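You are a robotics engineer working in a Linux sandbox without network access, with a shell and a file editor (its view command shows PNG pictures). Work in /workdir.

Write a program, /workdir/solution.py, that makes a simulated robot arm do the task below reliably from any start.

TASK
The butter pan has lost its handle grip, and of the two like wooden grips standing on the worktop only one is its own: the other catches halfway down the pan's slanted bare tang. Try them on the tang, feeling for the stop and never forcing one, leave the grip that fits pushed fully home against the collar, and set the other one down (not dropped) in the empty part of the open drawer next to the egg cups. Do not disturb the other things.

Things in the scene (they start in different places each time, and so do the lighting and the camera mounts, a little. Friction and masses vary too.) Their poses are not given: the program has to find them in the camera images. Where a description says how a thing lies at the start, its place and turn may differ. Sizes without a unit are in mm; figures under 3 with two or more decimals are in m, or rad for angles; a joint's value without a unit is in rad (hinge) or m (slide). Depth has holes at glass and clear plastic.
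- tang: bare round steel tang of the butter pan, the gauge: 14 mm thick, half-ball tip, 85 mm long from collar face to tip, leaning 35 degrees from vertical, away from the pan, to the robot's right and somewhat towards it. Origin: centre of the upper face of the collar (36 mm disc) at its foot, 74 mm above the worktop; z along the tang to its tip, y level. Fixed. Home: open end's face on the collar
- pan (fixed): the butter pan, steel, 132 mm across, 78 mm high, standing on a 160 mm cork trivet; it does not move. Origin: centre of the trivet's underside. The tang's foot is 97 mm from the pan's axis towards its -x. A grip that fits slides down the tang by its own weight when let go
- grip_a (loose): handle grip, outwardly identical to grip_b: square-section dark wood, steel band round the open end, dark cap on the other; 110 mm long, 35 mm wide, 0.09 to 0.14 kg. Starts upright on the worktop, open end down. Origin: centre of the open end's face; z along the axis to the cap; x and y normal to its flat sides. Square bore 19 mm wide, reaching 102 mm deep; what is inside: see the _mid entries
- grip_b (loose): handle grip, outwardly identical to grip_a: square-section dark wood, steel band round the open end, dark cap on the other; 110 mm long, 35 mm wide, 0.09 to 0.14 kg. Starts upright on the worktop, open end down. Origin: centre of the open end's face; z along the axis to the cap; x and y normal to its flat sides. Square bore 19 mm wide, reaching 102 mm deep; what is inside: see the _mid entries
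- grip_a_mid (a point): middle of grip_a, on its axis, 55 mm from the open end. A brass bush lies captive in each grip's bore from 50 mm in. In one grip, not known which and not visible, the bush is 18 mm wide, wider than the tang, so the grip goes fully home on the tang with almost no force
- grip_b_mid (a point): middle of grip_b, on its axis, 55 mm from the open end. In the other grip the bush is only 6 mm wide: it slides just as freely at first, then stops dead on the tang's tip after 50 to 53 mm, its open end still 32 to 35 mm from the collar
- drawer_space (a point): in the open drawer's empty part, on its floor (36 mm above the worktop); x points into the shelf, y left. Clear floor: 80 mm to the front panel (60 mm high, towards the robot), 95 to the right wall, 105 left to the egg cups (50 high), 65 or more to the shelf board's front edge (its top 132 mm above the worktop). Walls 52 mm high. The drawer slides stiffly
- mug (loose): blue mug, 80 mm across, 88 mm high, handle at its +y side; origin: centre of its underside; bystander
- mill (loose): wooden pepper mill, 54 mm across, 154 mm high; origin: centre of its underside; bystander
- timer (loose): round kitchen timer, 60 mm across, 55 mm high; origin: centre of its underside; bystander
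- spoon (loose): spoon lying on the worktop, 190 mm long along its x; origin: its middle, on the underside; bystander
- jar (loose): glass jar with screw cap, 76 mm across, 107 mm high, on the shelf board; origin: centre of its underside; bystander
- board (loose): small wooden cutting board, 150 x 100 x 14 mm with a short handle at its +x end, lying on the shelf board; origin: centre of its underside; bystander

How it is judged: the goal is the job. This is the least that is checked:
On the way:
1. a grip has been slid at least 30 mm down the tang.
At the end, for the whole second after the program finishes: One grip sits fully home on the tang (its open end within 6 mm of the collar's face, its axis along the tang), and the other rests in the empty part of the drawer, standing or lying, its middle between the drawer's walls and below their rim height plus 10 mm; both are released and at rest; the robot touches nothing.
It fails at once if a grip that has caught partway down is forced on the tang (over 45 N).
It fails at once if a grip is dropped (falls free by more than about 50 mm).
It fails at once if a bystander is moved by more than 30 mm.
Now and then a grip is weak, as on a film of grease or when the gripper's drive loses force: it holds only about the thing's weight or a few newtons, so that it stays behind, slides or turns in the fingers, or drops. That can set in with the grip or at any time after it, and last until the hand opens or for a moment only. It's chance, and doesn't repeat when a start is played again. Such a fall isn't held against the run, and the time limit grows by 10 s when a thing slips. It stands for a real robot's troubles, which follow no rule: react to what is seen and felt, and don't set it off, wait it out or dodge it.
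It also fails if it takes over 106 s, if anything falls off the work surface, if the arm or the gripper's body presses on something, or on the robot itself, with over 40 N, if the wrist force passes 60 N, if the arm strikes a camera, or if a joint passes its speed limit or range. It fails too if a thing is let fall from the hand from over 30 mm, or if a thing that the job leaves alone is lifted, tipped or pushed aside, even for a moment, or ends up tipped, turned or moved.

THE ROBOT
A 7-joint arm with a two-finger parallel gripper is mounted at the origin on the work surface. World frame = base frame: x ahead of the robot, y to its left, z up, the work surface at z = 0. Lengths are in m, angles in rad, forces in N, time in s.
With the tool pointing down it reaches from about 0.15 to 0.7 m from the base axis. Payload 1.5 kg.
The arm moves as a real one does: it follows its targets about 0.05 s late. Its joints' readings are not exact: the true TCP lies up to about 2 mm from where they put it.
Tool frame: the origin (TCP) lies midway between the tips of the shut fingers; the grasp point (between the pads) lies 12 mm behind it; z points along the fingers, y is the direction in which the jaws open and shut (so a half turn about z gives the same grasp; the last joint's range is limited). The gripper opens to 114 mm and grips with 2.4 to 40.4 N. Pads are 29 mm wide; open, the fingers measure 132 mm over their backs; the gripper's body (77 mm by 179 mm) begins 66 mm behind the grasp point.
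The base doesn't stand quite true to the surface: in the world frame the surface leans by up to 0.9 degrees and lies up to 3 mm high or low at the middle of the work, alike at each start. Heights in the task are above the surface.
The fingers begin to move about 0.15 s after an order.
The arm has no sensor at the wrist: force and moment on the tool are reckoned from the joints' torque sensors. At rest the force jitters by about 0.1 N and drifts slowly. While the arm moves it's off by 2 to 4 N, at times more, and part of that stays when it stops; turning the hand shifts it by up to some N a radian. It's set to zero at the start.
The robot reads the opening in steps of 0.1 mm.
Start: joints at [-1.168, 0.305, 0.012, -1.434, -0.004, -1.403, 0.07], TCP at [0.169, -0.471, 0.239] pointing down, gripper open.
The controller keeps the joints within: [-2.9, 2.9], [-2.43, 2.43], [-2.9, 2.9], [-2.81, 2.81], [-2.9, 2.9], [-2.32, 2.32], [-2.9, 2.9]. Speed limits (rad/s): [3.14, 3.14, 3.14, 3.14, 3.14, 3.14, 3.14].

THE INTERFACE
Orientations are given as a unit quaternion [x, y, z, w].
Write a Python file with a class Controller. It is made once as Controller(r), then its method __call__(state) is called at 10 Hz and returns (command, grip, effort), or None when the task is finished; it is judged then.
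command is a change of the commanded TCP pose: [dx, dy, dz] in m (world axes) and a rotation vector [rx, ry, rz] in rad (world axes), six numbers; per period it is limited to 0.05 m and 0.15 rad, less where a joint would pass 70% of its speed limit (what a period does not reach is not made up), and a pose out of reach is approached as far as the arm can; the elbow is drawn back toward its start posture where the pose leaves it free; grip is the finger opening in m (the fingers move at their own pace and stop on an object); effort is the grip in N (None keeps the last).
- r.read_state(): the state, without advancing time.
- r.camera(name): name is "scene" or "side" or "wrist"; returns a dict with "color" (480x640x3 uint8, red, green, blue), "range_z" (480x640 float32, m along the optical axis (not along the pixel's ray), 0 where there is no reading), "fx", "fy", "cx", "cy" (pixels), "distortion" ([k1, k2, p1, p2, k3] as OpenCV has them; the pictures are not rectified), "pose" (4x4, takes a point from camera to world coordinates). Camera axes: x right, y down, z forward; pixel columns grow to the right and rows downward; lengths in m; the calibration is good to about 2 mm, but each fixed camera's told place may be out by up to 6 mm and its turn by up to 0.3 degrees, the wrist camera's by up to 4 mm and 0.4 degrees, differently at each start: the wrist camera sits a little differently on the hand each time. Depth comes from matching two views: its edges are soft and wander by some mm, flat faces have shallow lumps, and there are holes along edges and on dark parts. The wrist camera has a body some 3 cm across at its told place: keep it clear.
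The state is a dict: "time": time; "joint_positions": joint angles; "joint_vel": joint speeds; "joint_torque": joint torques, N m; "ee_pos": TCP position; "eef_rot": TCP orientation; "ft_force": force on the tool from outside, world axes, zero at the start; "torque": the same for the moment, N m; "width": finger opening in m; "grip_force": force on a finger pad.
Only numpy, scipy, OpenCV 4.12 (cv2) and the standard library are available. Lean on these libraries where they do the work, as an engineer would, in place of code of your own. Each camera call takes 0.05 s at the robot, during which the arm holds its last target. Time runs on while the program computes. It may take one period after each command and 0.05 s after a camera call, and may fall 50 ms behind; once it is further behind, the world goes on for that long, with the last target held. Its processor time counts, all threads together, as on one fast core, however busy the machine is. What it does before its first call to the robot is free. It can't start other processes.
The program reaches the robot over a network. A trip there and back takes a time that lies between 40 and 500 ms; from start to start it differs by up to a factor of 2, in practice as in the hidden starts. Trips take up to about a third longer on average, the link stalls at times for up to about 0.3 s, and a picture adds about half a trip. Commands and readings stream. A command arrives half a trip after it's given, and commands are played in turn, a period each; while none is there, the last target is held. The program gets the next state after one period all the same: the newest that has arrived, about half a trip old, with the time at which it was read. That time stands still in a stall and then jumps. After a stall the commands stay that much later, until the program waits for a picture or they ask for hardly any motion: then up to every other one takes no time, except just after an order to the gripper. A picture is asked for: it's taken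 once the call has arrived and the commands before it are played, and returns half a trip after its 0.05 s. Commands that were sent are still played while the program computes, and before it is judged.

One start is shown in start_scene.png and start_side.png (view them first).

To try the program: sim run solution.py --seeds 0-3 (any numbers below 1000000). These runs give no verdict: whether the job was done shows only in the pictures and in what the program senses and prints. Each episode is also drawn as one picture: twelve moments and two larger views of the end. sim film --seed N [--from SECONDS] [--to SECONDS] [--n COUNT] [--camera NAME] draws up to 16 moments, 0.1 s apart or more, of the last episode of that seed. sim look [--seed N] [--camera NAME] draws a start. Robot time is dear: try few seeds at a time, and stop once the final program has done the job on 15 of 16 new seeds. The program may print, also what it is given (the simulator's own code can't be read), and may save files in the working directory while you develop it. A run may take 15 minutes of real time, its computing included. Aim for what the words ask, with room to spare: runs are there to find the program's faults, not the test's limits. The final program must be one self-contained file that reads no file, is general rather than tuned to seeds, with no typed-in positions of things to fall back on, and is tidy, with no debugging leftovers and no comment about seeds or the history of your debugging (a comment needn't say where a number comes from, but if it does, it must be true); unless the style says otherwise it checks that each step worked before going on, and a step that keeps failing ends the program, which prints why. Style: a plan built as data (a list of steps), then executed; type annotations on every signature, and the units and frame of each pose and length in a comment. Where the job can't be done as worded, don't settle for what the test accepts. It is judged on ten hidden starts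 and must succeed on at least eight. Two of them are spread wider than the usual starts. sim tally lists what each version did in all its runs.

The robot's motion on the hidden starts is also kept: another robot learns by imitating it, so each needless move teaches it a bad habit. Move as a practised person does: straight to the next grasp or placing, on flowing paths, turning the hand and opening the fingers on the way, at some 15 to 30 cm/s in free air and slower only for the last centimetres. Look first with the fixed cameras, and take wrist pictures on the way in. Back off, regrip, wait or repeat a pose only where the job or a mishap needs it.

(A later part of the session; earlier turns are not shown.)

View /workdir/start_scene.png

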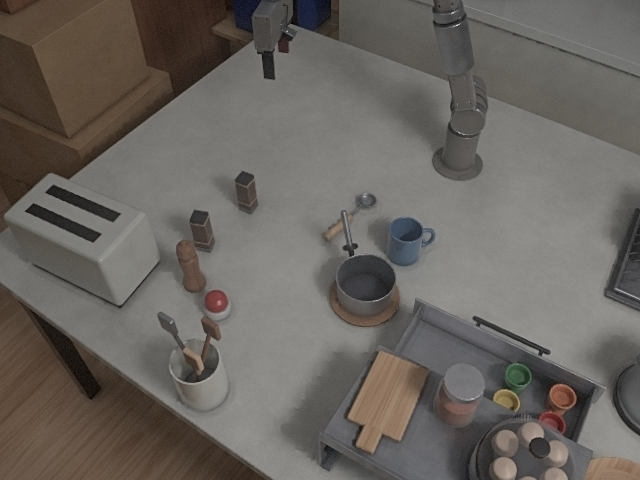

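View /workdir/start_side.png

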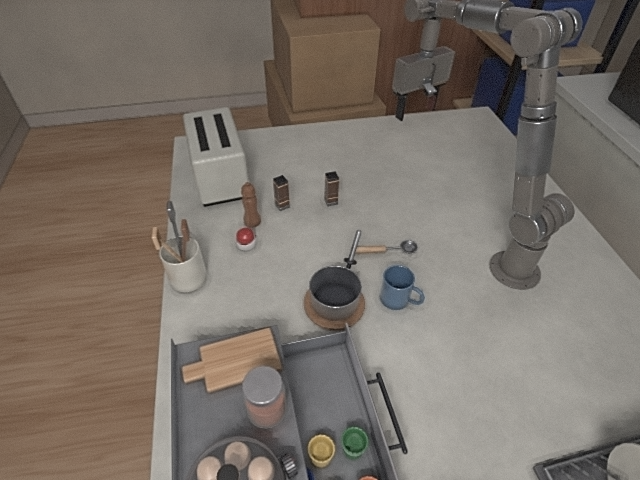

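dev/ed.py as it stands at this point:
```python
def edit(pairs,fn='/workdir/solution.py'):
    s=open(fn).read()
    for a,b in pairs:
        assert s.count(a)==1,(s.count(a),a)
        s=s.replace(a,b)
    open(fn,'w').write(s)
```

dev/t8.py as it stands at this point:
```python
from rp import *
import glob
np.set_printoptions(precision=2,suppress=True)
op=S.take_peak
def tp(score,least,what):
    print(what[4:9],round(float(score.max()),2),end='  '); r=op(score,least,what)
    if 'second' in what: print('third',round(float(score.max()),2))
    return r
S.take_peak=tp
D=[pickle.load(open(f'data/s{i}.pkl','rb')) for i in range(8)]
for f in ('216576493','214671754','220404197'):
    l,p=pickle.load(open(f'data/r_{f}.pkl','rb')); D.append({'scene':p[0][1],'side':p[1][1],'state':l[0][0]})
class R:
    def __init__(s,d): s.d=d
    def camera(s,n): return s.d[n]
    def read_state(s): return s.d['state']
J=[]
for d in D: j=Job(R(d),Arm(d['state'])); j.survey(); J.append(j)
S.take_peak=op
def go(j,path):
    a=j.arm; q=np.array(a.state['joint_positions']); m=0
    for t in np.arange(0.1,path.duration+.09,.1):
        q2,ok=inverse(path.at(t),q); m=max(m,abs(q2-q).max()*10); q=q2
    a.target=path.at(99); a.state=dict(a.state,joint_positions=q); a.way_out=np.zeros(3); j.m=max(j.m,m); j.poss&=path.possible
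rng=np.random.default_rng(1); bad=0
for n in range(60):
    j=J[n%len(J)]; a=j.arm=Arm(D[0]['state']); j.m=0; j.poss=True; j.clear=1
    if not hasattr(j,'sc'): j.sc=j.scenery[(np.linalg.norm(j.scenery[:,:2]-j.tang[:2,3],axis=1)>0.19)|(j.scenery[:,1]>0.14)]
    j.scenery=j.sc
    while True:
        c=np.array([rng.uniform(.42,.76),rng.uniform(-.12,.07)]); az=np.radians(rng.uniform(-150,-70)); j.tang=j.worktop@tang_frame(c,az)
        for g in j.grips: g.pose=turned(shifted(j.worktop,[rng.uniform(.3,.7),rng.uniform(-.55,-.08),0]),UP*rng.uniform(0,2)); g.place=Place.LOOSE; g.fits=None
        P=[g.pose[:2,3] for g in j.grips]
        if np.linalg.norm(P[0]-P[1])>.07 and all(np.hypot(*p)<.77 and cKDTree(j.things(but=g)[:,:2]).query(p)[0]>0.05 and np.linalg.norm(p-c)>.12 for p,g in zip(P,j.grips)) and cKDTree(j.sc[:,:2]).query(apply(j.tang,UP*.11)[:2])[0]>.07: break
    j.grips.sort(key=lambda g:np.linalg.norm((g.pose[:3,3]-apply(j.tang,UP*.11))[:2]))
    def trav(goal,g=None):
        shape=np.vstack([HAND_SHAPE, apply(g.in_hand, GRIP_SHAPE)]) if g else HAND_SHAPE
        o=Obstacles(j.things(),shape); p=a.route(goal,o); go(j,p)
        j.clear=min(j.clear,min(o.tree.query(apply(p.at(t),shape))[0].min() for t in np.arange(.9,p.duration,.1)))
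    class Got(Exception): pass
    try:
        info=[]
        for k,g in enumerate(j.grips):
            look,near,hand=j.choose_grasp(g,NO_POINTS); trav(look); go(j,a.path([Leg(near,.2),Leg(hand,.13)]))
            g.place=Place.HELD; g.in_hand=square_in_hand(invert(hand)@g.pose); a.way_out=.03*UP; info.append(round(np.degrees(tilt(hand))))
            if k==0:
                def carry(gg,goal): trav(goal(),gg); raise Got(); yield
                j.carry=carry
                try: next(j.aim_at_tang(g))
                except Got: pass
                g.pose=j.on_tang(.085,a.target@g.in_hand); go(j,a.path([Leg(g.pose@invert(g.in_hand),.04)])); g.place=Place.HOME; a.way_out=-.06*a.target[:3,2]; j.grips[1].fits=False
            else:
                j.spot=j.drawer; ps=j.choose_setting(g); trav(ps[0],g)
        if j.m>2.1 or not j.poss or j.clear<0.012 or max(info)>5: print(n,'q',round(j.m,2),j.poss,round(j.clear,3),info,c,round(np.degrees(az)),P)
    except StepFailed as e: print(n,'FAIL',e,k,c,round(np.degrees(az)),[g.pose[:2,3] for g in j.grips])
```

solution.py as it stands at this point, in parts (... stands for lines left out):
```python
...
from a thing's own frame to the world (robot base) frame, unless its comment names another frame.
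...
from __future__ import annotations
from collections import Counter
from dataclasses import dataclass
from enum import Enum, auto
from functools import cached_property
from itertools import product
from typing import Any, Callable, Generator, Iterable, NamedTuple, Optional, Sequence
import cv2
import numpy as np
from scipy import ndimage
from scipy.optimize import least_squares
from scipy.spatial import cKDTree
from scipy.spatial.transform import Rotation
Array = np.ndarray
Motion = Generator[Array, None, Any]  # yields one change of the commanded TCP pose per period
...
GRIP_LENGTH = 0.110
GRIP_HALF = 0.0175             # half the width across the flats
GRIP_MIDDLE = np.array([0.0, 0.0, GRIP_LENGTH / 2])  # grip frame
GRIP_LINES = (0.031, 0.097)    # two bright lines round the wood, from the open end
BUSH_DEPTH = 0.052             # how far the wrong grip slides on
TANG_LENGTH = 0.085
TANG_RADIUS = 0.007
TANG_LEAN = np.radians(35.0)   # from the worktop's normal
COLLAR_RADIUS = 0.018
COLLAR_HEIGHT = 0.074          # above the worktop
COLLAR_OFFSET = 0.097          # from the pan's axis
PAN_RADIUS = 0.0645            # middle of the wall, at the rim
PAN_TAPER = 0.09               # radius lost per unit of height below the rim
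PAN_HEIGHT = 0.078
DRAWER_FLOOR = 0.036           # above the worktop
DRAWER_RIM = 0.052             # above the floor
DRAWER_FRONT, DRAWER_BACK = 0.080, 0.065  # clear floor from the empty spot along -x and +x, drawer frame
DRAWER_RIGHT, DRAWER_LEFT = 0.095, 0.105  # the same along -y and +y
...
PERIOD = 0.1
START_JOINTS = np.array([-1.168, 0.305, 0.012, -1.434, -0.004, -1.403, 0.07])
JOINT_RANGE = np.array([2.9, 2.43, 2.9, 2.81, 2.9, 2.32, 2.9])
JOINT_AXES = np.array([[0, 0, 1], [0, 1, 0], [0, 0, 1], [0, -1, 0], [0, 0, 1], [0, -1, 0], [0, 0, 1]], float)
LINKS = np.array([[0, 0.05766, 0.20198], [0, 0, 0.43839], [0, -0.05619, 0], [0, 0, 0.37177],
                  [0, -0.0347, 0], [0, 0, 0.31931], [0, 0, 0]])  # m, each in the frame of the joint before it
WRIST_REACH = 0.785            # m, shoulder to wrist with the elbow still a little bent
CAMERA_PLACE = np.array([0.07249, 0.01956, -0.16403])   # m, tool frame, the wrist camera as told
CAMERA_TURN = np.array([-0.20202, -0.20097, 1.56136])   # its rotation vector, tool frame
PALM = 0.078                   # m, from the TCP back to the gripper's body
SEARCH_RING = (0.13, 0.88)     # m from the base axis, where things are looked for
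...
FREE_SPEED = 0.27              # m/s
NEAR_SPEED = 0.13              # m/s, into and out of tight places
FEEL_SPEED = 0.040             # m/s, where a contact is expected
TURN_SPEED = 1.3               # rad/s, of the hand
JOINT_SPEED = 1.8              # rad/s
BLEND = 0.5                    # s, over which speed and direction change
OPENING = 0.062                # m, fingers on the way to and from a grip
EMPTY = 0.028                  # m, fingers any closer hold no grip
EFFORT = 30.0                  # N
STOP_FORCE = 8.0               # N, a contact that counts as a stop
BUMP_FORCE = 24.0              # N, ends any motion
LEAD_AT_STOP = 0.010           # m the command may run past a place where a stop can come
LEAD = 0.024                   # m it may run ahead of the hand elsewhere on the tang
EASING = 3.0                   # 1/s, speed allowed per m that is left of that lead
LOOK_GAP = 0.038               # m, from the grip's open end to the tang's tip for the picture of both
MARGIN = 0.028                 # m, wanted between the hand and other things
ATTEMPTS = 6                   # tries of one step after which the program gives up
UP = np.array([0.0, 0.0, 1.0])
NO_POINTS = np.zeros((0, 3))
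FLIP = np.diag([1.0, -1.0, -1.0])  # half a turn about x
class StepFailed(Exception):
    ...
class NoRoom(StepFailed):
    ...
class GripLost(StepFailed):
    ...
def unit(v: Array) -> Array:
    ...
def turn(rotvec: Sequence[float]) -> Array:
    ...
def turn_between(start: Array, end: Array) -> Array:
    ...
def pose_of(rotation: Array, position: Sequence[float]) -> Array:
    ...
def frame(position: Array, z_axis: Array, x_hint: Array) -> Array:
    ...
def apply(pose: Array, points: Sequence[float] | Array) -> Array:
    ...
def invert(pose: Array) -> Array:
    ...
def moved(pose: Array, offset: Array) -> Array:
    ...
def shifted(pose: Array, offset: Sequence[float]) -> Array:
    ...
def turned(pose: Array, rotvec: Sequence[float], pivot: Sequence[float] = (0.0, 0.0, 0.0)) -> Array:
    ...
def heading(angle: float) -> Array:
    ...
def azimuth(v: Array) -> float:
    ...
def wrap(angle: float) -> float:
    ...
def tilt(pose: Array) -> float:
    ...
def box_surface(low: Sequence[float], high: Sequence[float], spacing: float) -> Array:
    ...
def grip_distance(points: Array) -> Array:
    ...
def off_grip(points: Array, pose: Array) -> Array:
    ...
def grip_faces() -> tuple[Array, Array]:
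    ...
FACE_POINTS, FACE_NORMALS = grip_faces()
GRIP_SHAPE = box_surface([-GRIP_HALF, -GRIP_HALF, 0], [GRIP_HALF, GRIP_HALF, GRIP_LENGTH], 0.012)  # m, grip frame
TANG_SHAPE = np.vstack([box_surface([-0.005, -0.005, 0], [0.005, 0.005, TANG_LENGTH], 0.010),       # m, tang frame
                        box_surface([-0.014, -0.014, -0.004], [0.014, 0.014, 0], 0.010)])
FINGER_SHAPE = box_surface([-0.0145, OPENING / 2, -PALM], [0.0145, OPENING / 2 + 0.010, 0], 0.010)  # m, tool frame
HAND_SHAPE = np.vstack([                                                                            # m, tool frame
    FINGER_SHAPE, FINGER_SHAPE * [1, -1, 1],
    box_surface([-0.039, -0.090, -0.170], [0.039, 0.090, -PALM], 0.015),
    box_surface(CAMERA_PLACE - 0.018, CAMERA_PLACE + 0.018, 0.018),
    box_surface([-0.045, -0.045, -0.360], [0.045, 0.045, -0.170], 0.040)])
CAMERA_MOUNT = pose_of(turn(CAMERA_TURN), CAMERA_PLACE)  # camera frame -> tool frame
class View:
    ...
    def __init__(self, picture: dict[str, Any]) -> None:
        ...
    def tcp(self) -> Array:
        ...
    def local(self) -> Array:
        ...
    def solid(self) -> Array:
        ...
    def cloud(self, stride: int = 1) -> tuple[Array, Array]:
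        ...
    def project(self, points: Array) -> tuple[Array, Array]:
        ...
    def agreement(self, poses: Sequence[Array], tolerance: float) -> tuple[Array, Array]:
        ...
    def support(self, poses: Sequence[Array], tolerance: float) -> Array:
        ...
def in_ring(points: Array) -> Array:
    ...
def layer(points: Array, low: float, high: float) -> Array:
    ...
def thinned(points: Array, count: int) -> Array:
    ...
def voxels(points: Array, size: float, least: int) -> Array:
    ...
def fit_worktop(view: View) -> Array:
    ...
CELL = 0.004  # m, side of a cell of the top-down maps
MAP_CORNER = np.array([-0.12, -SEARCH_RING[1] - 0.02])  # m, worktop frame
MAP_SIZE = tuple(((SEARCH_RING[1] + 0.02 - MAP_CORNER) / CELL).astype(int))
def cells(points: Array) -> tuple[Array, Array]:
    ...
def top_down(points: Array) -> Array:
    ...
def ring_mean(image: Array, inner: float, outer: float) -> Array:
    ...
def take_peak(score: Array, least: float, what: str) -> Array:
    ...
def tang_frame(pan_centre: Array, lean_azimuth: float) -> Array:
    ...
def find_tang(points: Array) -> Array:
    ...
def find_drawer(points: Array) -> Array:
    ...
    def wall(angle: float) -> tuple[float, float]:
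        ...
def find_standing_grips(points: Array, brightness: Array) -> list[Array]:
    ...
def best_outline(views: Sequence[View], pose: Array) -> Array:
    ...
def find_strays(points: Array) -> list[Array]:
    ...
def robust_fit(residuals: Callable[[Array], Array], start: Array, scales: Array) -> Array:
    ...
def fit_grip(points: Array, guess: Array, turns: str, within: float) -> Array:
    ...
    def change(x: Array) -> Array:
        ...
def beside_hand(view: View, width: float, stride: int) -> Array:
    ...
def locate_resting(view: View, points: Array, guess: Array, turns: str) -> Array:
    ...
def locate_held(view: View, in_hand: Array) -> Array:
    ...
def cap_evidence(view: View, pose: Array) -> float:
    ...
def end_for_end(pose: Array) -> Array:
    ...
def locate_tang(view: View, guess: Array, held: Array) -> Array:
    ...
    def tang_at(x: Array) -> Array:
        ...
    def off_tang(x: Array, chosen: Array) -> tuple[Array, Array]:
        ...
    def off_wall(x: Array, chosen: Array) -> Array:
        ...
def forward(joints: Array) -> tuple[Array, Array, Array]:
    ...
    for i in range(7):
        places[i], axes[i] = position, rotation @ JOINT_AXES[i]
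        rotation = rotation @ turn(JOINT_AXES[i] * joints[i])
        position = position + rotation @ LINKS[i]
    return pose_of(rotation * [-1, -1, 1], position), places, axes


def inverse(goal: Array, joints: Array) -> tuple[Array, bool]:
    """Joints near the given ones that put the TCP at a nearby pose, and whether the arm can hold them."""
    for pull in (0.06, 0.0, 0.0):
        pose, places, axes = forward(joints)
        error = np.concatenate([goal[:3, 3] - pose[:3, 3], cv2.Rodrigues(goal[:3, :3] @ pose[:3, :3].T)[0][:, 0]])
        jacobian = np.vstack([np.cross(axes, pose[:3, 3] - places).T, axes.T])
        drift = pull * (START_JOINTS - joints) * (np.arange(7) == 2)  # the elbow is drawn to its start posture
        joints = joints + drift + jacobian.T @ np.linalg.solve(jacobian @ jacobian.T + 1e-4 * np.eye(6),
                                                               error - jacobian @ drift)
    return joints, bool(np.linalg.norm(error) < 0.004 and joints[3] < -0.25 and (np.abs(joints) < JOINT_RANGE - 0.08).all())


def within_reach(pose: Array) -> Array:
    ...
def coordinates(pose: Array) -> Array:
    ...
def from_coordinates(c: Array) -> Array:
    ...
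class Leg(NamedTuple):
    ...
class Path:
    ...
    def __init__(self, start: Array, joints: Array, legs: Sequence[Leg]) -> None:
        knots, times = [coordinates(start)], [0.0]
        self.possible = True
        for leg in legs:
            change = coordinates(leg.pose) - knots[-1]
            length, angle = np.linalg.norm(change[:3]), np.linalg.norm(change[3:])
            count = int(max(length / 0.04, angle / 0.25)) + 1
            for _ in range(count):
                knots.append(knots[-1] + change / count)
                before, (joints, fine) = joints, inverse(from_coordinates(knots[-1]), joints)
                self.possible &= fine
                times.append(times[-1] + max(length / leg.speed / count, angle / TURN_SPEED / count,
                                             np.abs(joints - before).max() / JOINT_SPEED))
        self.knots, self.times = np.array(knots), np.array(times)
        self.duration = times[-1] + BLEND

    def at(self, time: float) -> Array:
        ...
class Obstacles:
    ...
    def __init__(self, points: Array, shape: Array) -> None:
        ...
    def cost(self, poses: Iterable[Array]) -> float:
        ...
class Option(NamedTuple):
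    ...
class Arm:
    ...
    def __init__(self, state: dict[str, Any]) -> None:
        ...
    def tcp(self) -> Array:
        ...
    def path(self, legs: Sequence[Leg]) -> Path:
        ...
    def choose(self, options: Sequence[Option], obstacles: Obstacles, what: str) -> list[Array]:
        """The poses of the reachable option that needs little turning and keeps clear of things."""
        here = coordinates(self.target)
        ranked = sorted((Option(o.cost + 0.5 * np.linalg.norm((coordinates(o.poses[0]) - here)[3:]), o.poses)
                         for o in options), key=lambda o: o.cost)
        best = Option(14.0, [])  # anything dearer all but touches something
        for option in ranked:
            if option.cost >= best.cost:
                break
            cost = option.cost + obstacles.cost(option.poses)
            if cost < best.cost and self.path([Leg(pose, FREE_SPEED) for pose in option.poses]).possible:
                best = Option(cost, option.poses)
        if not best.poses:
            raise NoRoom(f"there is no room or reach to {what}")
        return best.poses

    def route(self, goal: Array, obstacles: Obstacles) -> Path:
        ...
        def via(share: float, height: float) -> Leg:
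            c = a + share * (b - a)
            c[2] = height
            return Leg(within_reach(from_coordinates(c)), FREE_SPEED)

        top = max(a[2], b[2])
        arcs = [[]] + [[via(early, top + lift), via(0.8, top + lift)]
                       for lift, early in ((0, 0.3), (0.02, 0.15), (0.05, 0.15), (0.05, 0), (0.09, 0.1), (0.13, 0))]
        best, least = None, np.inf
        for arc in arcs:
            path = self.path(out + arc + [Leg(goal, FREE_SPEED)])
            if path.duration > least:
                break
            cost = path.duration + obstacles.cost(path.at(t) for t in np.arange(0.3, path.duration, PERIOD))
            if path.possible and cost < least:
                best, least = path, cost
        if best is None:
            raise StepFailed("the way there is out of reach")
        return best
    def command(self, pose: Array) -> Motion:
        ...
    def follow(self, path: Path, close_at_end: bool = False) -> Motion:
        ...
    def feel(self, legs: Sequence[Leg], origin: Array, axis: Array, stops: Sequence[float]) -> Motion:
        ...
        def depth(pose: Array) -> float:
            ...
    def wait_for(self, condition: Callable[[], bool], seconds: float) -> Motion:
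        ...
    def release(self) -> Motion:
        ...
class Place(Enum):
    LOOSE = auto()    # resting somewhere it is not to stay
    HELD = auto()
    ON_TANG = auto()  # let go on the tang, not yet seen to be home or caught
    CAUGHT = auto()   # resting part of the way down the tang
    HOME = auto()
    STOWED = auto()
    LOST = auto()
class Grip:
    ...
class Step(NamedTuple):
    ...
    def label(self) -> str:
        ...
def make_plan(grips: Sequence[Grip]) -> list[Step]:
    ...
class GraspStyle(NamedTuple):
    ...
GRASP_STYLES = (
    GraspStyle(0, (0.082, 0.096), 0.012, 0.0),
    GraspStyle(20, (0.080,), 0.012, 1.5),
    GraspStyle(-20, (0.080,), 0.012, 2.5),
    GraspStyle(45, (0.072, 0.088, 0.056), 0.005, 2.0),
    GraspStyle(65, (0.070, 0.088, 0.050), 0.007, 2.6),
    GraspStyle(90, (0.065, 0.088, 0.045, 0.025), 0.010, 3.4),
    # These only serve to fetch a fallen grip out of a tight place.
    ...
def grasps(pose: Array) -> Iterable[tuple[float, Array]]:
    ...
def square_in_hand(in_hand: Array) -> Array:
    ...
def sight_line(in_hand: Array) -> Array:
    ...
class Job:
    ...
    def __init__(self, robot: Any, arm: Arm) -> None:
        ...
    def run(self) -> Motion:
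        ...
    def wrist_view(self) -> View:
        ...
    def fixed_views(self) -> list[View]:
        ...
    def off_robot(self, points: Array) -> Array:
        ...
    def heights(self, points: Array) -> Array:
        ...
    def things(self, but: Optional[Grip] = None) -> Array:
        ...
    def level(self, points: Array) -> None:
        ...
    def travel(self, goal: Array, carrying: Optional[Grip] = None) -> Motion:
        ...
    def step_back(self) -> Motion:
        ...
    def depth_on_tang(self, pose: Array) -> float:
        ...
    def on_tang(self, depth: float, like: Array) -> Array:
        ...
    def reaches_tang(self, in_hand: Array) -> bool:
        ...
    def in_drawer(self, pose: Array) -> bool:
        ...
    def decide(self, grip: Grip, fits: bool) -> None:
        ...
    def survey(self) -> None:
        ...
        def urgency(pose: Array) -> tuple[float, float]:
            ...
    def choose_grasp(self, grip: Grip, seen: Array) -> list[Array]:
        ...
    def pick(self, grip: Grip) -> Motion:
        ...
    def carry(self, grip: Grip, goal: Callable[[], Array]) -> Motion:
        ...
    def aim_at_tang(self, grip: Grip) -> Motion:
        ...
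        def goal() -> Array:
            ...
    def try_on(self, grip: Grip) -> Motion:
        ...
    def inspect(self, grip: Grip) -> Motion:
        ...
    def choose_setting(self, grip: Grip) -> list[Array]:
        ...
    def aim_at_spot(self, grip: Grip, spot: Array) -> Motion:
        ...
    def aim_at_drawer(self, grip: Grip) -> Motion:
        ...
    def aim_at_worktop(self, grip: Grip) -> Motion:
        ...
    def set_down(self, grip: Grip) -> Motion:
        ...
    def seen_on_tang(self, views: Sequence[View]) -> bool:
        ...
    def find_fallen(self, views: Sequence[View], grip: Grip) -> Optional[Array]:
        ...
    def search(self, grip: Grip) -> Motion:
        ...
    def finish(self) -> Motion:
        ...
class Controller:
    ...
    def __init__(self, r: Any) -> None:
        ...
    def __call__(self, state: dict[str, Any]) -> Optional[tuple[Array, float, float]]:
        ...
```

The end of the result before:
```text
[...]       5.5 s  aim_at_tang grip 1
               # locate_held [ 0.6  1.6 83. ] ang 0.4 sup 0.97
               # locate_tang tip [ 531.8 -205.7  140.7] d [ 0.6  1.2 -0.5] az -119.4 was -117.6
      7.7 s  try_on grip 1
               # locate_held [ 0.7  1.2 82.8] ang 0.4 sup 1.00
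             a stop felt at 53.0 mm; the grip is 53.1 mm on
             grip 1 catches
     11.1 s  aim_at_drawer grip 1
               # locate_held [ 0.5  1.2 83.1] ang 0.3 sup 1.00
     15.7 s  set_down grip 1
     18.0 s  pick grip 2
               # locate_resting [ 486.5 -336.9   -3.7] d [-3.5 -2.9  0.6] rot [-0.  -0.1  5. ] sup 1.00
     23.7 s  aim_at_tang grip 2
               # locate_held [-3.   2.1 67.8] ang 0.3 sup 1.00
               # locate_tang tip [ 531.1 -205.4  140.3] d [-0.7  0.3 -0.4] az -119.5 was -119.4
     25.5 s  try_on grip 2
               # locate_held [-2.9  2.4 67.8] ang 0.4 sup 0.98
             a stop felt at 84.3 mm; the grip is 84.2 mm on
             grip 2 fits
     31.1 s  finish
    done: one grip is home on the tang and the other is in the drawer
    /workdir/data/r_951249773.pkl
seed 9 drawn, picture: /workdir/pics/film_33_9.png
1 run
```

```bash
cd /workdir; cat > dev/t9.py <<'E'
src=open('dev/t8.py').read().replace("except StepFailed as e: print(","except StepFailed as e: why(); print(")
src=src.replace("rng=np.random.default_rng(1)","""
def why():
    q=np.array(a.state['joint_positions']); print('  q',q, 'coord',coordinates(a.target))
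    q2=q
    for s in np.linspace(0,1,4): q2,ok=inverse(moved(a.target,s*a.way_out),q2)
    print('  out',q2,ok)
rng=np.random.default_rng(1)""")
exec(src)
E
python3 dev/t9.py | tail -n +12 | grep -B2 FAIL
```

```text
Traceback (most recent call last):
  File "/workdir/dev/t9.py", line 9, in <module>
    exec(src)
    ~~~~^^^^^
  File "<string>", line 12, in <module>
FileNotFoundError: [Errno 2] No such file or directory: 'data/r_216576493.pkl'
```

```bash
cd /workdir; sed -i "s/for f in ('216576493','214671754','220404197'):/for f in ('951249773','895044921','951249773'):/" dev/t8.py; python3 dev/t9.py | tail -n +12 | grep -B2 FAIL
```

```text
  q [-0.33  0.61  0.21 -1.39  0.29 -0.69 -2.95] coord [ 0.74 -0.08  0.13  0.22 -0.53  2.57]
  out [-0.36  0.51  0.19 -1.4   0.32 -0.78 -2.97] False
37 FAIL the way there is out of reach 1 [0.69 0.05] -72 [array([ 0.72, -0.04]), array([ 0.45, -0.43])]
--
  q [-0.54  0.73  0.15 -1.11  0.38 -1.27 -2.98] coord [ 0.65 -0.19  0.13  0.4  -0.24  2.45]
  out [-0.57  0.69  0.14 -1.02  0.38 -1.4  -2.97] False
53 FAIL the way there is out of reach 1 [ 0.63 -0.05] -85 [array([ 0.64, -0.15]), array([ 0.35, -0.33])]
```

```bash
cd /workdir; cat > dev/e8.py <<'E'
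from ed import edit
edit([
("""            if cost < best.cost and self.path([Leg(pose, FREE_SPEED) for pose in option.poses]).possible:
                best = Option(cost, option.poses)
""","""            if cost < best.cost:
                cost += self.path([Leg(pose, FREE_SPEED) for pose in option.poses]).strain
                best = min(best, Option(cost, option.poses), key=lambda o: o.cost)
"""),
("""            if path.possible and cost < least:
                best, least = path, cost
        if best is None:
            raise StepFailed("the way there is out of reach")
""","""            if cost < least:
                best, least = path, cost
"""),
("""            cost = path.duration + obstacles.cost(""","""            cost = path.duration + path.strain + obstacles.cost("""),
("        self.possible = True\n","        self.strain = 0.0  # the worst on the way\n"),
("""                before, (joints, fine) = joints, inverse(from_coordinates(knots[-1]), joints)
                self.possible &= fine
""","""                before, (joints, strain) = joints, inverse(from_coordinates(knots[-1]), joints)
                self.strain = max(self.strain, strain)
"""),
("def inverse(goal: Array, joints: Array) -> tuple[Array, bool]:","def inverse(goal: Array, joints: Array) -> tuple[Array, float]:"),
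("""that put the TCP at a nearby pose, and whether the arm can hold them.\"\"\"""",
"""that put the TCP at a nearby pose, and their strain.

    The strain is a cost: 0 in comfort, growing near a joint's limit, and 20 if the pose is out of reach.
    \"\"\""""),
("""    return joints, bool(np.linalg.norm(error) < 0.004 and joints[3] < -0.25 and (np.abs(joints) < JOINT_RANGE - 0.08).all())
""","""    spare = (JOINT_RANGE - np.abs(joints)).min()
    if np.linalg.norm(error) > 0.004 or joints[3] > -0.25 or spare < 0.08:
        return joints, 20.0
    return joints, 10 * max(0.3 - spare, 0.0)
"""),
])
E
python3 dev/e8.py; sed -i 's/j.poss&=path.possible/j.poss\&=path.strain<20/' dev/t8.py; python3 dev/t8.py | tail -n +12; sed -n '/^class Job/,$p' solution.py
```

```text
5 q 0.85 True 0.026 [20, 1] [ 0.72 -0.04] -103 [array([ 0.31, -0.23]), array([ 0.63, -0.13])]
33 q 1.52 True 0.034 [44, 1] [0.71 0.06] -75 [array([ 0.54, -0.31]), array([ 0.34, -0.3 ])]
36 q 1.44 True 0.035 [20, 0] [0.59 0.03] -70 [array([ 0.49, -0.41]), array([ 0.45, -0.5 ])]
37 q 1.13 True 0.026 [46, 1] [0.69 0.05] -72 [array([ 0.45, -0.43]), array([ 0.47, -0.17])]
38 q 1.27 True 0.031 [20, 1] [ 0.5  -0.06] -73 [array([ 0.44, -0.41]), array([ 0.35, -0.32])]
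40 q 1.23 True 0.024 [20, 1] [0.58 0.01] -81 [array([ 0.46, -0.22]), array([ 0.33, -0.49])]
49 q 1.35 True 0.024 [20, 1] [ 0.53 -0.01] -70 [array([ 0.42, -0.33]), array([ 0.57, -0.45])]
53 q 1.31 True 0.037 [20, 0] [ 0.63 -0.05] -85 [array([ 0.35, -0.33]), array([ 0.48, -0.27])]
class Job:
    """What is known of the scene, and the steps that change it."""

    def __init__(self, robot: Any, arm: Arm) -> None:
        self.robot, self.arm = robot, arm
        self.grips: list[Grip] = []
        self.worktop = self.tang = self.drawer = np.eye(4)  # poses, set by the survey
        self.spot = np.eye(4)                               # pose of the place where the held grip is to be set down
        self.scenery = NO_POINTS                            # m, world: points on all but the grips, tang and robot
        self.done = False

    def run(self) -> Motion:
        """Execute plans until the job is done or one step keeps failing."""
        tries: Counter[str] = Counter()
        reasons: dict[str, str] = {}
        while not self.done:
            for step in make_plan(self.grips):
                tries[step.label] += 1
                if tries[step.label] > ATTEMPTS:
                    print(f"giving up after {ATTEMPTS} tries of '{step.label}': {reasons.get(step.label, 'it gets the job no further')}")
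                    return
                print(f"{self.arm.state['time']:5.1f} s  {step.label}")
                action = getattr(self, step.action)
                try:
                    yield from (action(step.grip) if step.grip else action()) or ()
                except StepFailed as failure:
                    print(f"         failed: {failure}")
                    if isinstance(failure, GripLost):
                        step.grip.place, step.grip.badly_held = Place.LOST, False
                        self.arm.holding, self.arm.opening = False, OPENING
                    elif self.arm.holding and (isinstance(failure, NoRoom) or step.label in reasons):
                        step.grip.badly_held = True
                    reasons[step.label] = str(failure)
                    break
        print("done: one grip is home on the tang and the other is in the drawer")

    # ------------------------------------------------------------ shared parts

    def wrist_view(self) -> View:
        """A wrist picture in free air; if the arm has not kept up with its commands, they go on from where it is."""
        view = View(self.robot.camera("wrist"))
        self.arm.state = self.robot.read_state()
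        if (np.linalg.norm(view.tcp[:3, 3] - self.arm.target[:3, 3]) > 0.006
                or np.linalg.norm(turn_between(view.tcp, self.arm.target)) > 0.03):
            self.arm.target = view.tcp
        return view

    def fixed_views(self) -> list[View]:
        """Pictures from both fixed cameras, their poses corrected so that they agree on the worktop."""
        views = [View(self.robot.camera(name)) for name in ("scene", "side")]
        self.arm.state = self.robot.read_state()
        tops = [fit_worktop(view) for view in views]
        if not self.grips:
            mean = np.mean(tops, axis=0)
            self.worktop = frame(mean[:3, 3], mean[:3, 2], heading(0))
        for view, top in zip(views, tops):
            view.pose = self.worktop @ invert(top) @ view.pose
        return views

    def off_robot(self, points: Array) -> Array:
        """Those of the points (m, world) that are not on the robot."""
        tcp, places, _ = forward(np.array(self.arm.state["joint_positions"]))
        bones = np.vstack([np.linspace(a, b, 12) for a, b in zip(places[:-1], places[1:])])
        points = points[cKDTree(bones).query(points, distance_upper_bound=0.1)[0] > 0.1]
        x, y, z = apply(invert(tcp), points).T
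        return points[~((np.abs(x) < np.where(z < 0.02 - PALM, 0.11, 0.035)) & (np.abs(y) < 0.11) & (z < 0.015) & (z > -0.3))]

    def heights(self, points: Array) -> Array:
        """Heights (m) of world points above the worktop."""
        return apply(invert(self.worktop), points)[:, 2]

    def things(self, but: Optional[Grip] = None) -> Array:
        """Points (m, world) on the scenery, the tang and the grips that rest somewhere, all `but` one."""
        resting = [g for g in self.grips if g is not but and g.place not in (Place.HELD, Place.LOST)]
        return np.vstack([self.scenery, apply(self.tang, TANG_SHAPE)] + [apply(g.pose, GRIP_SHAPE) for g in resting])

    def level(self, points: Array) -> None:
        """Raise or lower the whole scene to the worktop among a wrist picture's points (m, world), if it is off."""
        heights = self.heights(points)
        heights = heights[np.abs(heights) < 0.016]
        if len(heights) > 2000 and abs(np.median(heights)) > 0.002:
            offset = np.median(heights) * UP
            self.scenery = self.scenery + offset
            self.worktop, self.tang, self.drawer = (moved(pose, offset) for pose in (self.worktop, self.tang, self.drawer))
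            for grip in self.grips:
                grip.pose = moved(grip.pose, offset)

    def travel(self, goal: Array, carrying: Optional[Grip] = None) -> Motion:
        shape = np.vstack([HAND_SHAPE, apply(carrying.in_hand, GRIP_SHAPE)]) if carrying else HAND_SHAPE
        yield from self.arm.follow(self.arm.route(goal, Obstacles(self.things(), shape)))

    def step_back(self) -> Motion:
        if self.arm.way_out.any():
            goal = within_reach(moved(self.arm.target, self.arm.way_out))
            yield from self.arm.follow(self.arm.path([Leg(goal, NEAR_SPEED)]))

    def depth_on_tang(self, pose: Array) -> float:
        """How far (m) a grip at `pose` is down the tang; 0 if it is not on it."""
        local = invert(self.tang) @ pose
        on = np.hypot(local[0, 3], local[1, 3]) < 0.013 and local[2, 2] > 0.95 and local[2, 3] > -0.015
        return max(TANG_LENGTH - local[2, 3], 0.0) if on else 0.0

    def on_tang(self, depth: float, like: Array) -> Array:
        """The pose of a grip `depth` (m) down the tang, rolled about it as the pose `like` is."""
        return frame(apply(self.tang, (TANG_LENGTH - depth) * UP), self.tang[:3, 2], like[:3, 0])

    def reaches_tang(self, in_hand: Array) -> bool:
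        """Whether the arm is long enough to bring a grip held like this before the tang's tip, at the best roll."""
        wrist = apply(invert(in_hand), -LINKS[5]) + (TANG_LENGTH + LOOK_GAP) * UP  # m, tang frame
        shoulder = apply(invert(self.tang), LINKS[0, 2] * UP)                      # m, tang frame
        return np.hypot(wrist[2] - shoulder[2], np.hypot(*wrist[:2]) - np.hypot(*shoulder[:2])) < WRIST_REACH + 0.012

    def in_drawer(self, pose: Array) -> bool:
        x, y, z = apply(invert(self.drawer) @ pose, GRIP_MIDDLE)
        return -DRAWER_FRONT < x < DRAWER_BACK and -DRAWER_RIGHT < y < DRAWER_LEFT - GRIP_HALF and 0 < z < DRAWER_RIM + 0.01

    def decide(self, grip: Grip, fits: bool) -> None:
        """Note a trial's outcome; as only one grip fits, it tells about the other too."""
        print(f"         {grip.name} {'fits' if fits else 'catches'}")
        for other in self.grips:
            other.fits = fits if other is grip else not fits

    # ------------------------------------------------------------ steps

    def survey(self) -> None:
        """Find the tang, the drawer, the grips and everything in the way with the fixed cameras."""
        views = self.fixed_views()
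        points, brightness = (np.concatenate(parts) for parts in zip(*(view.cloud() for view in views)))
        near = in_ring(points) & (points[:, 2] > -0.03)
        points, brightness = apply(invert(self.worktop), points[near]), brightness[near]
        raised = layer(points, 0.012, 0.4)
        self.tang = self.worktop @ find_tang(raised)
        self.drawer = self.worktop @ find_drawer(raised)
        poses = [best_outline(views, shifted(self.worktop, place)) for place in find_standing_grips(points, brightness)]
        scenery = self.off_robot(apply(self.worktop, voxels(raised, 0.008, 3)))
        scenery = scenery[cKDTree(scenery).query(scenery, k=4)[0][:, -1] < 0.016]  # lone points are depth's stray readings
        off_grips = np.min([off_grip(scenery, pose) for pose in poses], axis=0)
        self.scenery = scenery[(off_grips > 0.02) & (off_grip(scenery, self.tang) > 0.003)]

        # A grip that stands close to where the fitted one will be goes first, otherwise the one nearer to the hand.
        def urgency(pose: Array) -> tuple[float, float]:
            room = np.linalg.norm((pose[:3, 3] - apply(self.tang, GRIP_LENGTH * UP))[:2])
            return min(room, 0.14), np.linalg.norm(pose[:2, 3] - self.arm.target[:2, 3])

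        self.grips = [Grip(f"grip {i + 1}", pose) for i, pose in enumerate(sorted(poses, key=urgency))]

    def choose_grasp(self, grip: Grip, seen: Array) -> list[Array]:
        """TCP poses to look at, come up to and hold a grip; `seen` are more points (m, world) to keep clear of."""
        bottom = self.heights(apply(grip.pose, GRIP_SHAPE)).min()
        points = np.vstack([self.things(but=grip), seen])
        points = points[(off_grip(points, grip.pose) > 0.008) & (self.heights(points) > bottom + 0.007)]
        # The jaws end up opening across the slope of the tang or along the drawer, so that is how they should start.
        wanted = azimuth(self.drawer[:3, 0] if grip.fits is False else self.tang[:3, 1])
        options = []
        for cost, hand in grasps(grip.pose):
            if self.heights(apply(hand, HAND_SHAPE)).min() > bottom + 0.002:
                cost += 0.6 * abs(wrap(coordinates(hand)[5] - wanted))
                if grip.fits is not False and not self.reaches_tang(invert(hand) @ grip.pose):
                    cost += 5.0
                options.append(Option(cost, [within_reach(shifted(hand, -0.10 * UP)), shifted(hand, -0.05 * UP), hand]))
        return self.arm.choose(options, Obstacles(points, HAND_SHAPE), "take the grip")

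    def pick(self, grip: Grip) -> Motion:
        """Go to a grip, measure it on the way in, and take hold of it."""
        arm = self.arm
        arm.opening = OPENING
        look, near, hand = self.choose_grasp(grip, NO_POINTS)
        for _ in range(2):
            yield from self.travel(look)
            view = self.wrist_view()
            points = beside_hand(view, arm.state["width"], 1 if grip.disturbed else 2)
            points = points[np.linalg.norm(points - apply(grip.pose, GRIP_MIDDLE), axis=1) < 0.16]
            self.level(points)
            raised = points[self.heights(points) > self.heights(apply(grip.pose, GRIP_SHAPE)).min() + 0.010]
            grip.pose = locate_resting(view, raised, grip.pose, "xyz" if grip.disturbed else "z")
            toppled = grip.pose[2, 2] < 0.9 and not self.depth_on_tang(grip.pose)
            if toppled and (self.depth_on_tang(end_for_end(grip.pose)) or cap_evidence(view, grip.pose) < 0):
                grip.pose = end_for_end(grip.pose)
            look, near, hand = self.choose_grasp(grip, voxels(raised, 0.005, 4))
            if hand[:3, 2] @ arm.target[:3, 2] > 0.95 and np.linalg.norm(turn_between(arm.target, hand)) < 1.0:
                break
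        else:
            yield from self.travel(look)
        yield from arm.follow(arm.path([Leg(near, 0.2), Leg(hand, NEAR_SPEED)]), close_at_end=True)
        yield from arm.wait_for(lambda: arm.state["grip_force"] > 0.6 * EFFORT or arm.state["width"] < EMPTY, 2.2)
        width, force = arm.state["width"], arm.state["grip_force"]
        if abs(width - 2 * GRIP_HALF) > 0.004 or force < 0.6 * EFFORT:
            yield from arm.release()
            raise StepFailed(f"no firm hold: {force:.0f} N at an opening of {width * 1000:.0f} mm")
        depth = self.depth_on_tang(grip.pose)
        arm.way_out = (depth + 0.035) * self.tang[:3, 2] if depth else 0.03 * UP
        arm.holding, grip.place, grip.in_hand = True, Place.HELD, square_in_hand(invert(hand) @ grip.pose)

    def carry(self, grip: Grip, goal: Callable[[], Array]) -> Motion:
        """Bring the grip to the TCP pose from `goal` and measure how it sits in the hand; returns the picture."""
        for _ in range(3):
            yield from self.travel(goal(), grip)
            view = self.wrist_view()
            if self.arm.state["width"] < EMPTY:
                raise GripLost("the grip slipped out of the fingers")
            before, grip.in_hand = grip.in_hand, locate_held(view, grip.in_hand)
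            slid = np.linalg.norm(grip.in_hand[:3, 3] - before[:3, 3])
            if slid > 0.008:
                print(f"         the grip's open end has moved {slid * 1000:.0f} mm in the hand")
            if slid < 0.025 and np.linalg.norm(turn_between(before, grip.in_hand)) < 0.2:
                break
        return view

    def aim_at_tang(self, grip: Grip) -> Motion:
        """Bring the grip before the tang's tip, a little aside so that the camera sees both."""
        def goal() -> Array:
            if not -0.6 < np.arctan2(-grip.in_hand[0, 2], -grip.in_hand[2, 2]) < 1.75:
                raise NoRoom("the grip's open end points away from the camera")
            things, aside = self.things(), sight_line(grip.in_hand)
            options = []
            for roll in np.radians(np.arange(0, 360, 10.0)):
                home = turned(self.tang, UP * roll) @ invert(grip.in_hand)
                look = shifted(moved(home, (TANG_LENGTH + LOOK_GAP) * self.tang[:3, 2]), -aside)
                # With one pad under the grip, its weight cannot swing it round between the pads.
                swing = abs(home[:3, 1] @ self.tang[:3, 1])
                options.append(Option(1.2 * swing ** 2 + 3 * max(tilt(home) - TANG_LEAN, 0), [look, home]))
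            beside = things[off_grip(things, self.tang) > 0.004]
            return self.arm.choose(options, Obstacles(beside, HAND_SHAPE), "put the grip on the tang")[0]

        view = yield from self.carry(grip, goal)
        self.tang = locate_tang(view, self.tang, view.tcp @ grip.in_hand)

    def try_on(self, grip: Grip) -> Motion:
        """Slide the grip down the tang until it stops, and tell from the depth whether it fits."""
        arm, axis = self.arm, self.tang[:3, 2]
        touching = self.on_tang(0.0, arm.target @ grip.in_hand) @ invert(grip.in_hand)  # TCP pose, open end at the tip
        legs = [Leg(moved(touching, 0.014 * axis), 0.09), Leg(moved(touching, -(TANG_LENGTH + 0.012) * axis), FEEL_SPEED)]
        arm.way_out = 0.05 * axis
        depth, stopped = yield from arm.feel(legs, touching[:3, 3], -axis, (0.0, BUSH_DEPTH, TANG_LENGTH))
        arm.way_out = (depth + 0.035) * axis
        # The hand's depth is the grip's only if the grip has kept its place between the pads.
        view = View(self.robot.camera("wrist"))
        before, grip.in_hand = grip.in_hand, locate_held(view, grip.in_hand)
        grip.pose = view.tcp @ grip.in_hand
        seen = self.depth_on_tang(grip.pose)
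        print(f"         {'a' if stopped else 'no'} stop felt at {depth * 1000:.1f} mm; the grip is {seen * 1000:.1f} mm on")
        arm.way_out = (seen + 0.035) * axis
        if seen < 0.025:
            raise StepFailed("the grip did not go onto the tang")
        steady = np.linalg.norm(grip.in_hand[:3, 3] - before[:3, 3]) < 0.010
        if stopped and steady and abs(seen - BUSH_DEPTH) < 0.006 and not grip.fits:
            self.decide(grip, False)
            return
        grip.place = Place.ON_TANG
        if stopped and seen > TANG_LENGTH - 0.004:
            grip.place = Place.HOME
            self.decide(grip, True)
        yield from arm.release()
        arm.way_out += max(depth - seen, 0.0) * axis

    def inspect(self, grip: Grip) -> Motion:
        """See where a grip that was let go on the tang has come to rest."""
        yield from self.step_back()
        view = self.wrist_view()
        options = [turned(self.on_tang(depth, grip.pose), UP * roll)
                   for depth in np.arange(0.02, 0.09, 0.004) for roll in np.radians(np.arange(0, 90, 15.0))]
        points = beside_hand(view, self.arm.state["width"], 2)
        grip.pose = locate_resting(view, points, options[np.argmax(view.support(options, 0.004))], "xyz")
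        depth = self.depth_on_tang(grip.pose)
        print(f"         it rests {depth * 1000:.1f} mm down the tang")
        grip.disturbed = True
        grip.place = Place.HOME if depth > TANG_LENGTH - 0.005 else Place.CAUGHT
        if grip.place is Place.HOME or abs(depth - BUSH_DEPTH) < 0.007:
            self.decide(grip, grip.place is Place.HOME)

    def choose_setting(self, grip: Grip) -> list[Array]:
        """TCP poses above the chosen spot, halfway down, and with the grip resting there, standing if the hold allows."""
        options = []
        for x, y, aside in ((-0.008, 0.0, 0.0), (-0.03, 0.0, 0.3), (-0.008, -0.025, 0.3), (-0.008, 0.025, 0.3)):
            for yaw in np.radians(np.arange(0, 360, 15.0)):
                standing = turned(shifted(self.spot, [x, y, 0]), UP * yaw)
                lying = shifted(turned(shifted(standing, GRIP_HALF * UP), [0, np.pi / 2, 0]), -GRIP_MIDDLE)
                for cost, pose in ((0.0, standing), (1.0, lying), (1.0, turned(lying, UP * np.pi))):
                    hand = pose @ invert(grip.in_hand)
                    if tilt(hand) < np.radians(55):
                        above = within_reach(moved(hand, 0.07 * UP))
                        options.append(Option(cost + aside + tilt(hand), [above, moved(hand, 0.035 * UP), hand]))
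        things = self.things()
        things = things[apply(invert(self.spot), things)[:, 2] > 0.012]
        shape = np.vstack([HAND_SHAPE, apply(grip.in_hand, GRIP_SHAPE)])
        return self.arm.choose(options, Obstacles(things, shape), "set the grip down")

    def aim_at_spot(self, grip: Grip, spot: Array) -> Motion:
        """Bring the grip above a spot (a pose on a level surface) and measure the surface's height there."""
        self.spot = spot
        view = yield from self.carry(grip, lambda: self.choose_setting(grip)[0])
        floor = layer(apply(invert(spot), view.cloud(2)[0]), -0.014, 0.014)
        floor = floor[np.hypot(floor[:, 0], floor[:, 1]) < 0.06]
        if len(floor) < 100:
            raise StepFailed("there is no surface where the grip was to go")
        self.spot = shifted(spot, np.median(floor[:, 2]) * UP)

    def aim_at_drawer(self, grip: Grip) -> Motion:
        """Bring the grip above the drawer's empty part."""
        yield from self.aim_at_spot(grip, self.drawer)
        self.drawer = self.spot

    def aim_at_worktop(self, grip: Grip) -> Motion:
        """Bring a badly held grip above the nearest clear part of the worktop, where it can be taken afresh."""
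        places = np.array([radius * heading(angle) for radius in np.arange(0.32, 0.58, 0.025)
                           for angle in np.arange(-1.2, 1.2, 0.06)])  # m, worktop frame
        room = cKDTree(self.things()[:, :2]).query(places[:, :2])[0]
        cost = np.linalg.norm(places[:, :2] - self.arm.target[:2, 3], axis=1) + 5 * np.maximum(0.15 - room, 0)
        yield from self.aim_at_spot(grip, shifted(self.worktop, places[np.argmin(cost)]))

    def set_down(self, grip: Grip) -> Motion:
        """Lower the grip until the surface carries it, and let go."""
        arm, normal = self.arm, self.spot[:3, 2]
        _, halfway, resting = self.choose_setting(grip)
        legs = [Leg(halfway, 0.18), Leg(moved(resting, 0.010 * normal), NEAR_SPEED),
                Leg(moved(resting, -0.012 * normal), FEEL_SPEED)]
        arm.way_out = 0.05 * normal
        depth, stopped = yield from arm.feel(legs, resting[:3, 3], -normal, (0.0,))
        if not stopped or abs(depth) > 0.005:
            grip.in_hand = locate_held(View(self.robot.camera("wrist")), grip.in_hand)
        grip.pose = arm.target @ grip.in_hand
        if apply(invert(self.spot) @ grip.pose, GRIP_SHAPE)[:, 2].min() > 0.008:
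            raise StepFailed("the grip has not reached the surface")
        grip.place = Place.STOWED if self.in_drawer(grip.pose) else Place.LOOSE
        grip.badly_held, grip.disturbed = False, True
        yield from arm.release()

    def seen_on_tang(self, views: Sequence[View]) -> bool:
        """Whether the fixed cameras, whose poses are some mm out, show a grip on the tang."""
        options = [shifted(turned(self.on_tang(depth, self.tang), UP * roll), [x, y, 0]) for depth, roll, x, y in product(
            (BUSH_DEPTH, TANG_LENGTH), (0.0, 0.5, 1.0), (-0.006, 0.0, 0.006), (-0.006, 0.0, 0.006))]
        support = [view.support(options, 0.006).max() for view in views]
        return max(support) > 0.4 and min(support) > -0.2

    def find_fallen(self, views: Sequence[View], grip: Grip) -> Optional[Array]:
        """Pose of a grip among what has appeared in the scene since the survey, if there is one."""
        points = np.vstack([view.cloud()[0] for view in views])
        points = points[in_ring(points)]
        heights = self.heights(points)
        points = points[(heights > 0.014) & (heights < 0.22)]
        points = self.off_robot(points[cKDTree(self.things(but=grip)).query(points, distance_upper_bound=0.013)[0] > 0.013])
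        poses = [fit_grip(points, self.worktop @ guess, "xyz", 0.02) for guess in find_strays(apply(invert(self.worktop), points))]
        if not poses:
            return None
        support = np.array([view.support(poses, 0.007) for view in views])
        score = support.max(0) + support.mean(0)
        pose = poses[np.argmax(score)]
        cap_first = pose[2, 2] if abs(pose[2, 2]) > 0.8 else sum(cap_evidence(view, pose) for view in views)
        return None if score.max() < 0.7 else pose if cap_first >= 0 else end_for_end(pose)

    def search(self, grip: Grip) -> Motion:
        """Find a grip that got away: it is on the tang, or it has fallen or stayed behind somewhere."""
        yield from self.step_back()
        views = self.fixed_views()
        taken = any(other.place in (Place.HOME, Place.CAUGHT, Place.ON_TANG) for other in self.grips)
        if not taken and self.seen_on_tang(views):
            grip.pose, grip.place = self.on_tang(BUSH_DEPTH, grip.pose), Place.ON_TANG
            yield from self.travel(self.choose_grasp(grip, NO_POINTS)[0])
            return
        pose = self.find_fallen(views, grip)
        if pose is None:
            self.arm.way_out = 0.06 * UP - 0.12 * heading(azimuth(self.arm.target[:3, 3]) + 0.5)
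            raise StepFailed("the grip is not to be seen; the arm may be hiding it")
        grip.pose, grip.disturbed = pose, True
        grip.place = Place.STOWED if self.in_drawer(pose) else Place.LOOSE
        print(f"         found with its middle at {np.round(apply(pose, GRIP_MIDDLE), 3)} m")

    def finish(self) -> Motion:
        """Draw the hand clear and see that both grips are where they were left."""
        yield from self.step_back()
        views = self.fixed_views()
        for grip in self.grips:
            if np.mean([view.support([grip.pose], 0.009)[0] for view in views]) < -0.2:
                grip.place = Place.LOST
                raise StepFailed(f"{grip.name} is not where it was left")
        self.done = True


class Controller:
    """Called at 10 Hz; returns (change of the TCP pose, finger opening in m, grip in N), or None at the end."""

    def __init__(self, r: Any) -> None:
        cv2.setNumThreads(1)
        self.arm = Arm(r.read_state())
        self.motion = Job(r, self.arm).run()

    def __call__(self, state: dict[str, Any]) -> Optional[tuple[Array, float, float]]:
        self.arm.state = state
        command = next(self.motion, None)
        return None if command is None else (command, self.arm.opening, EFFORT)
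```

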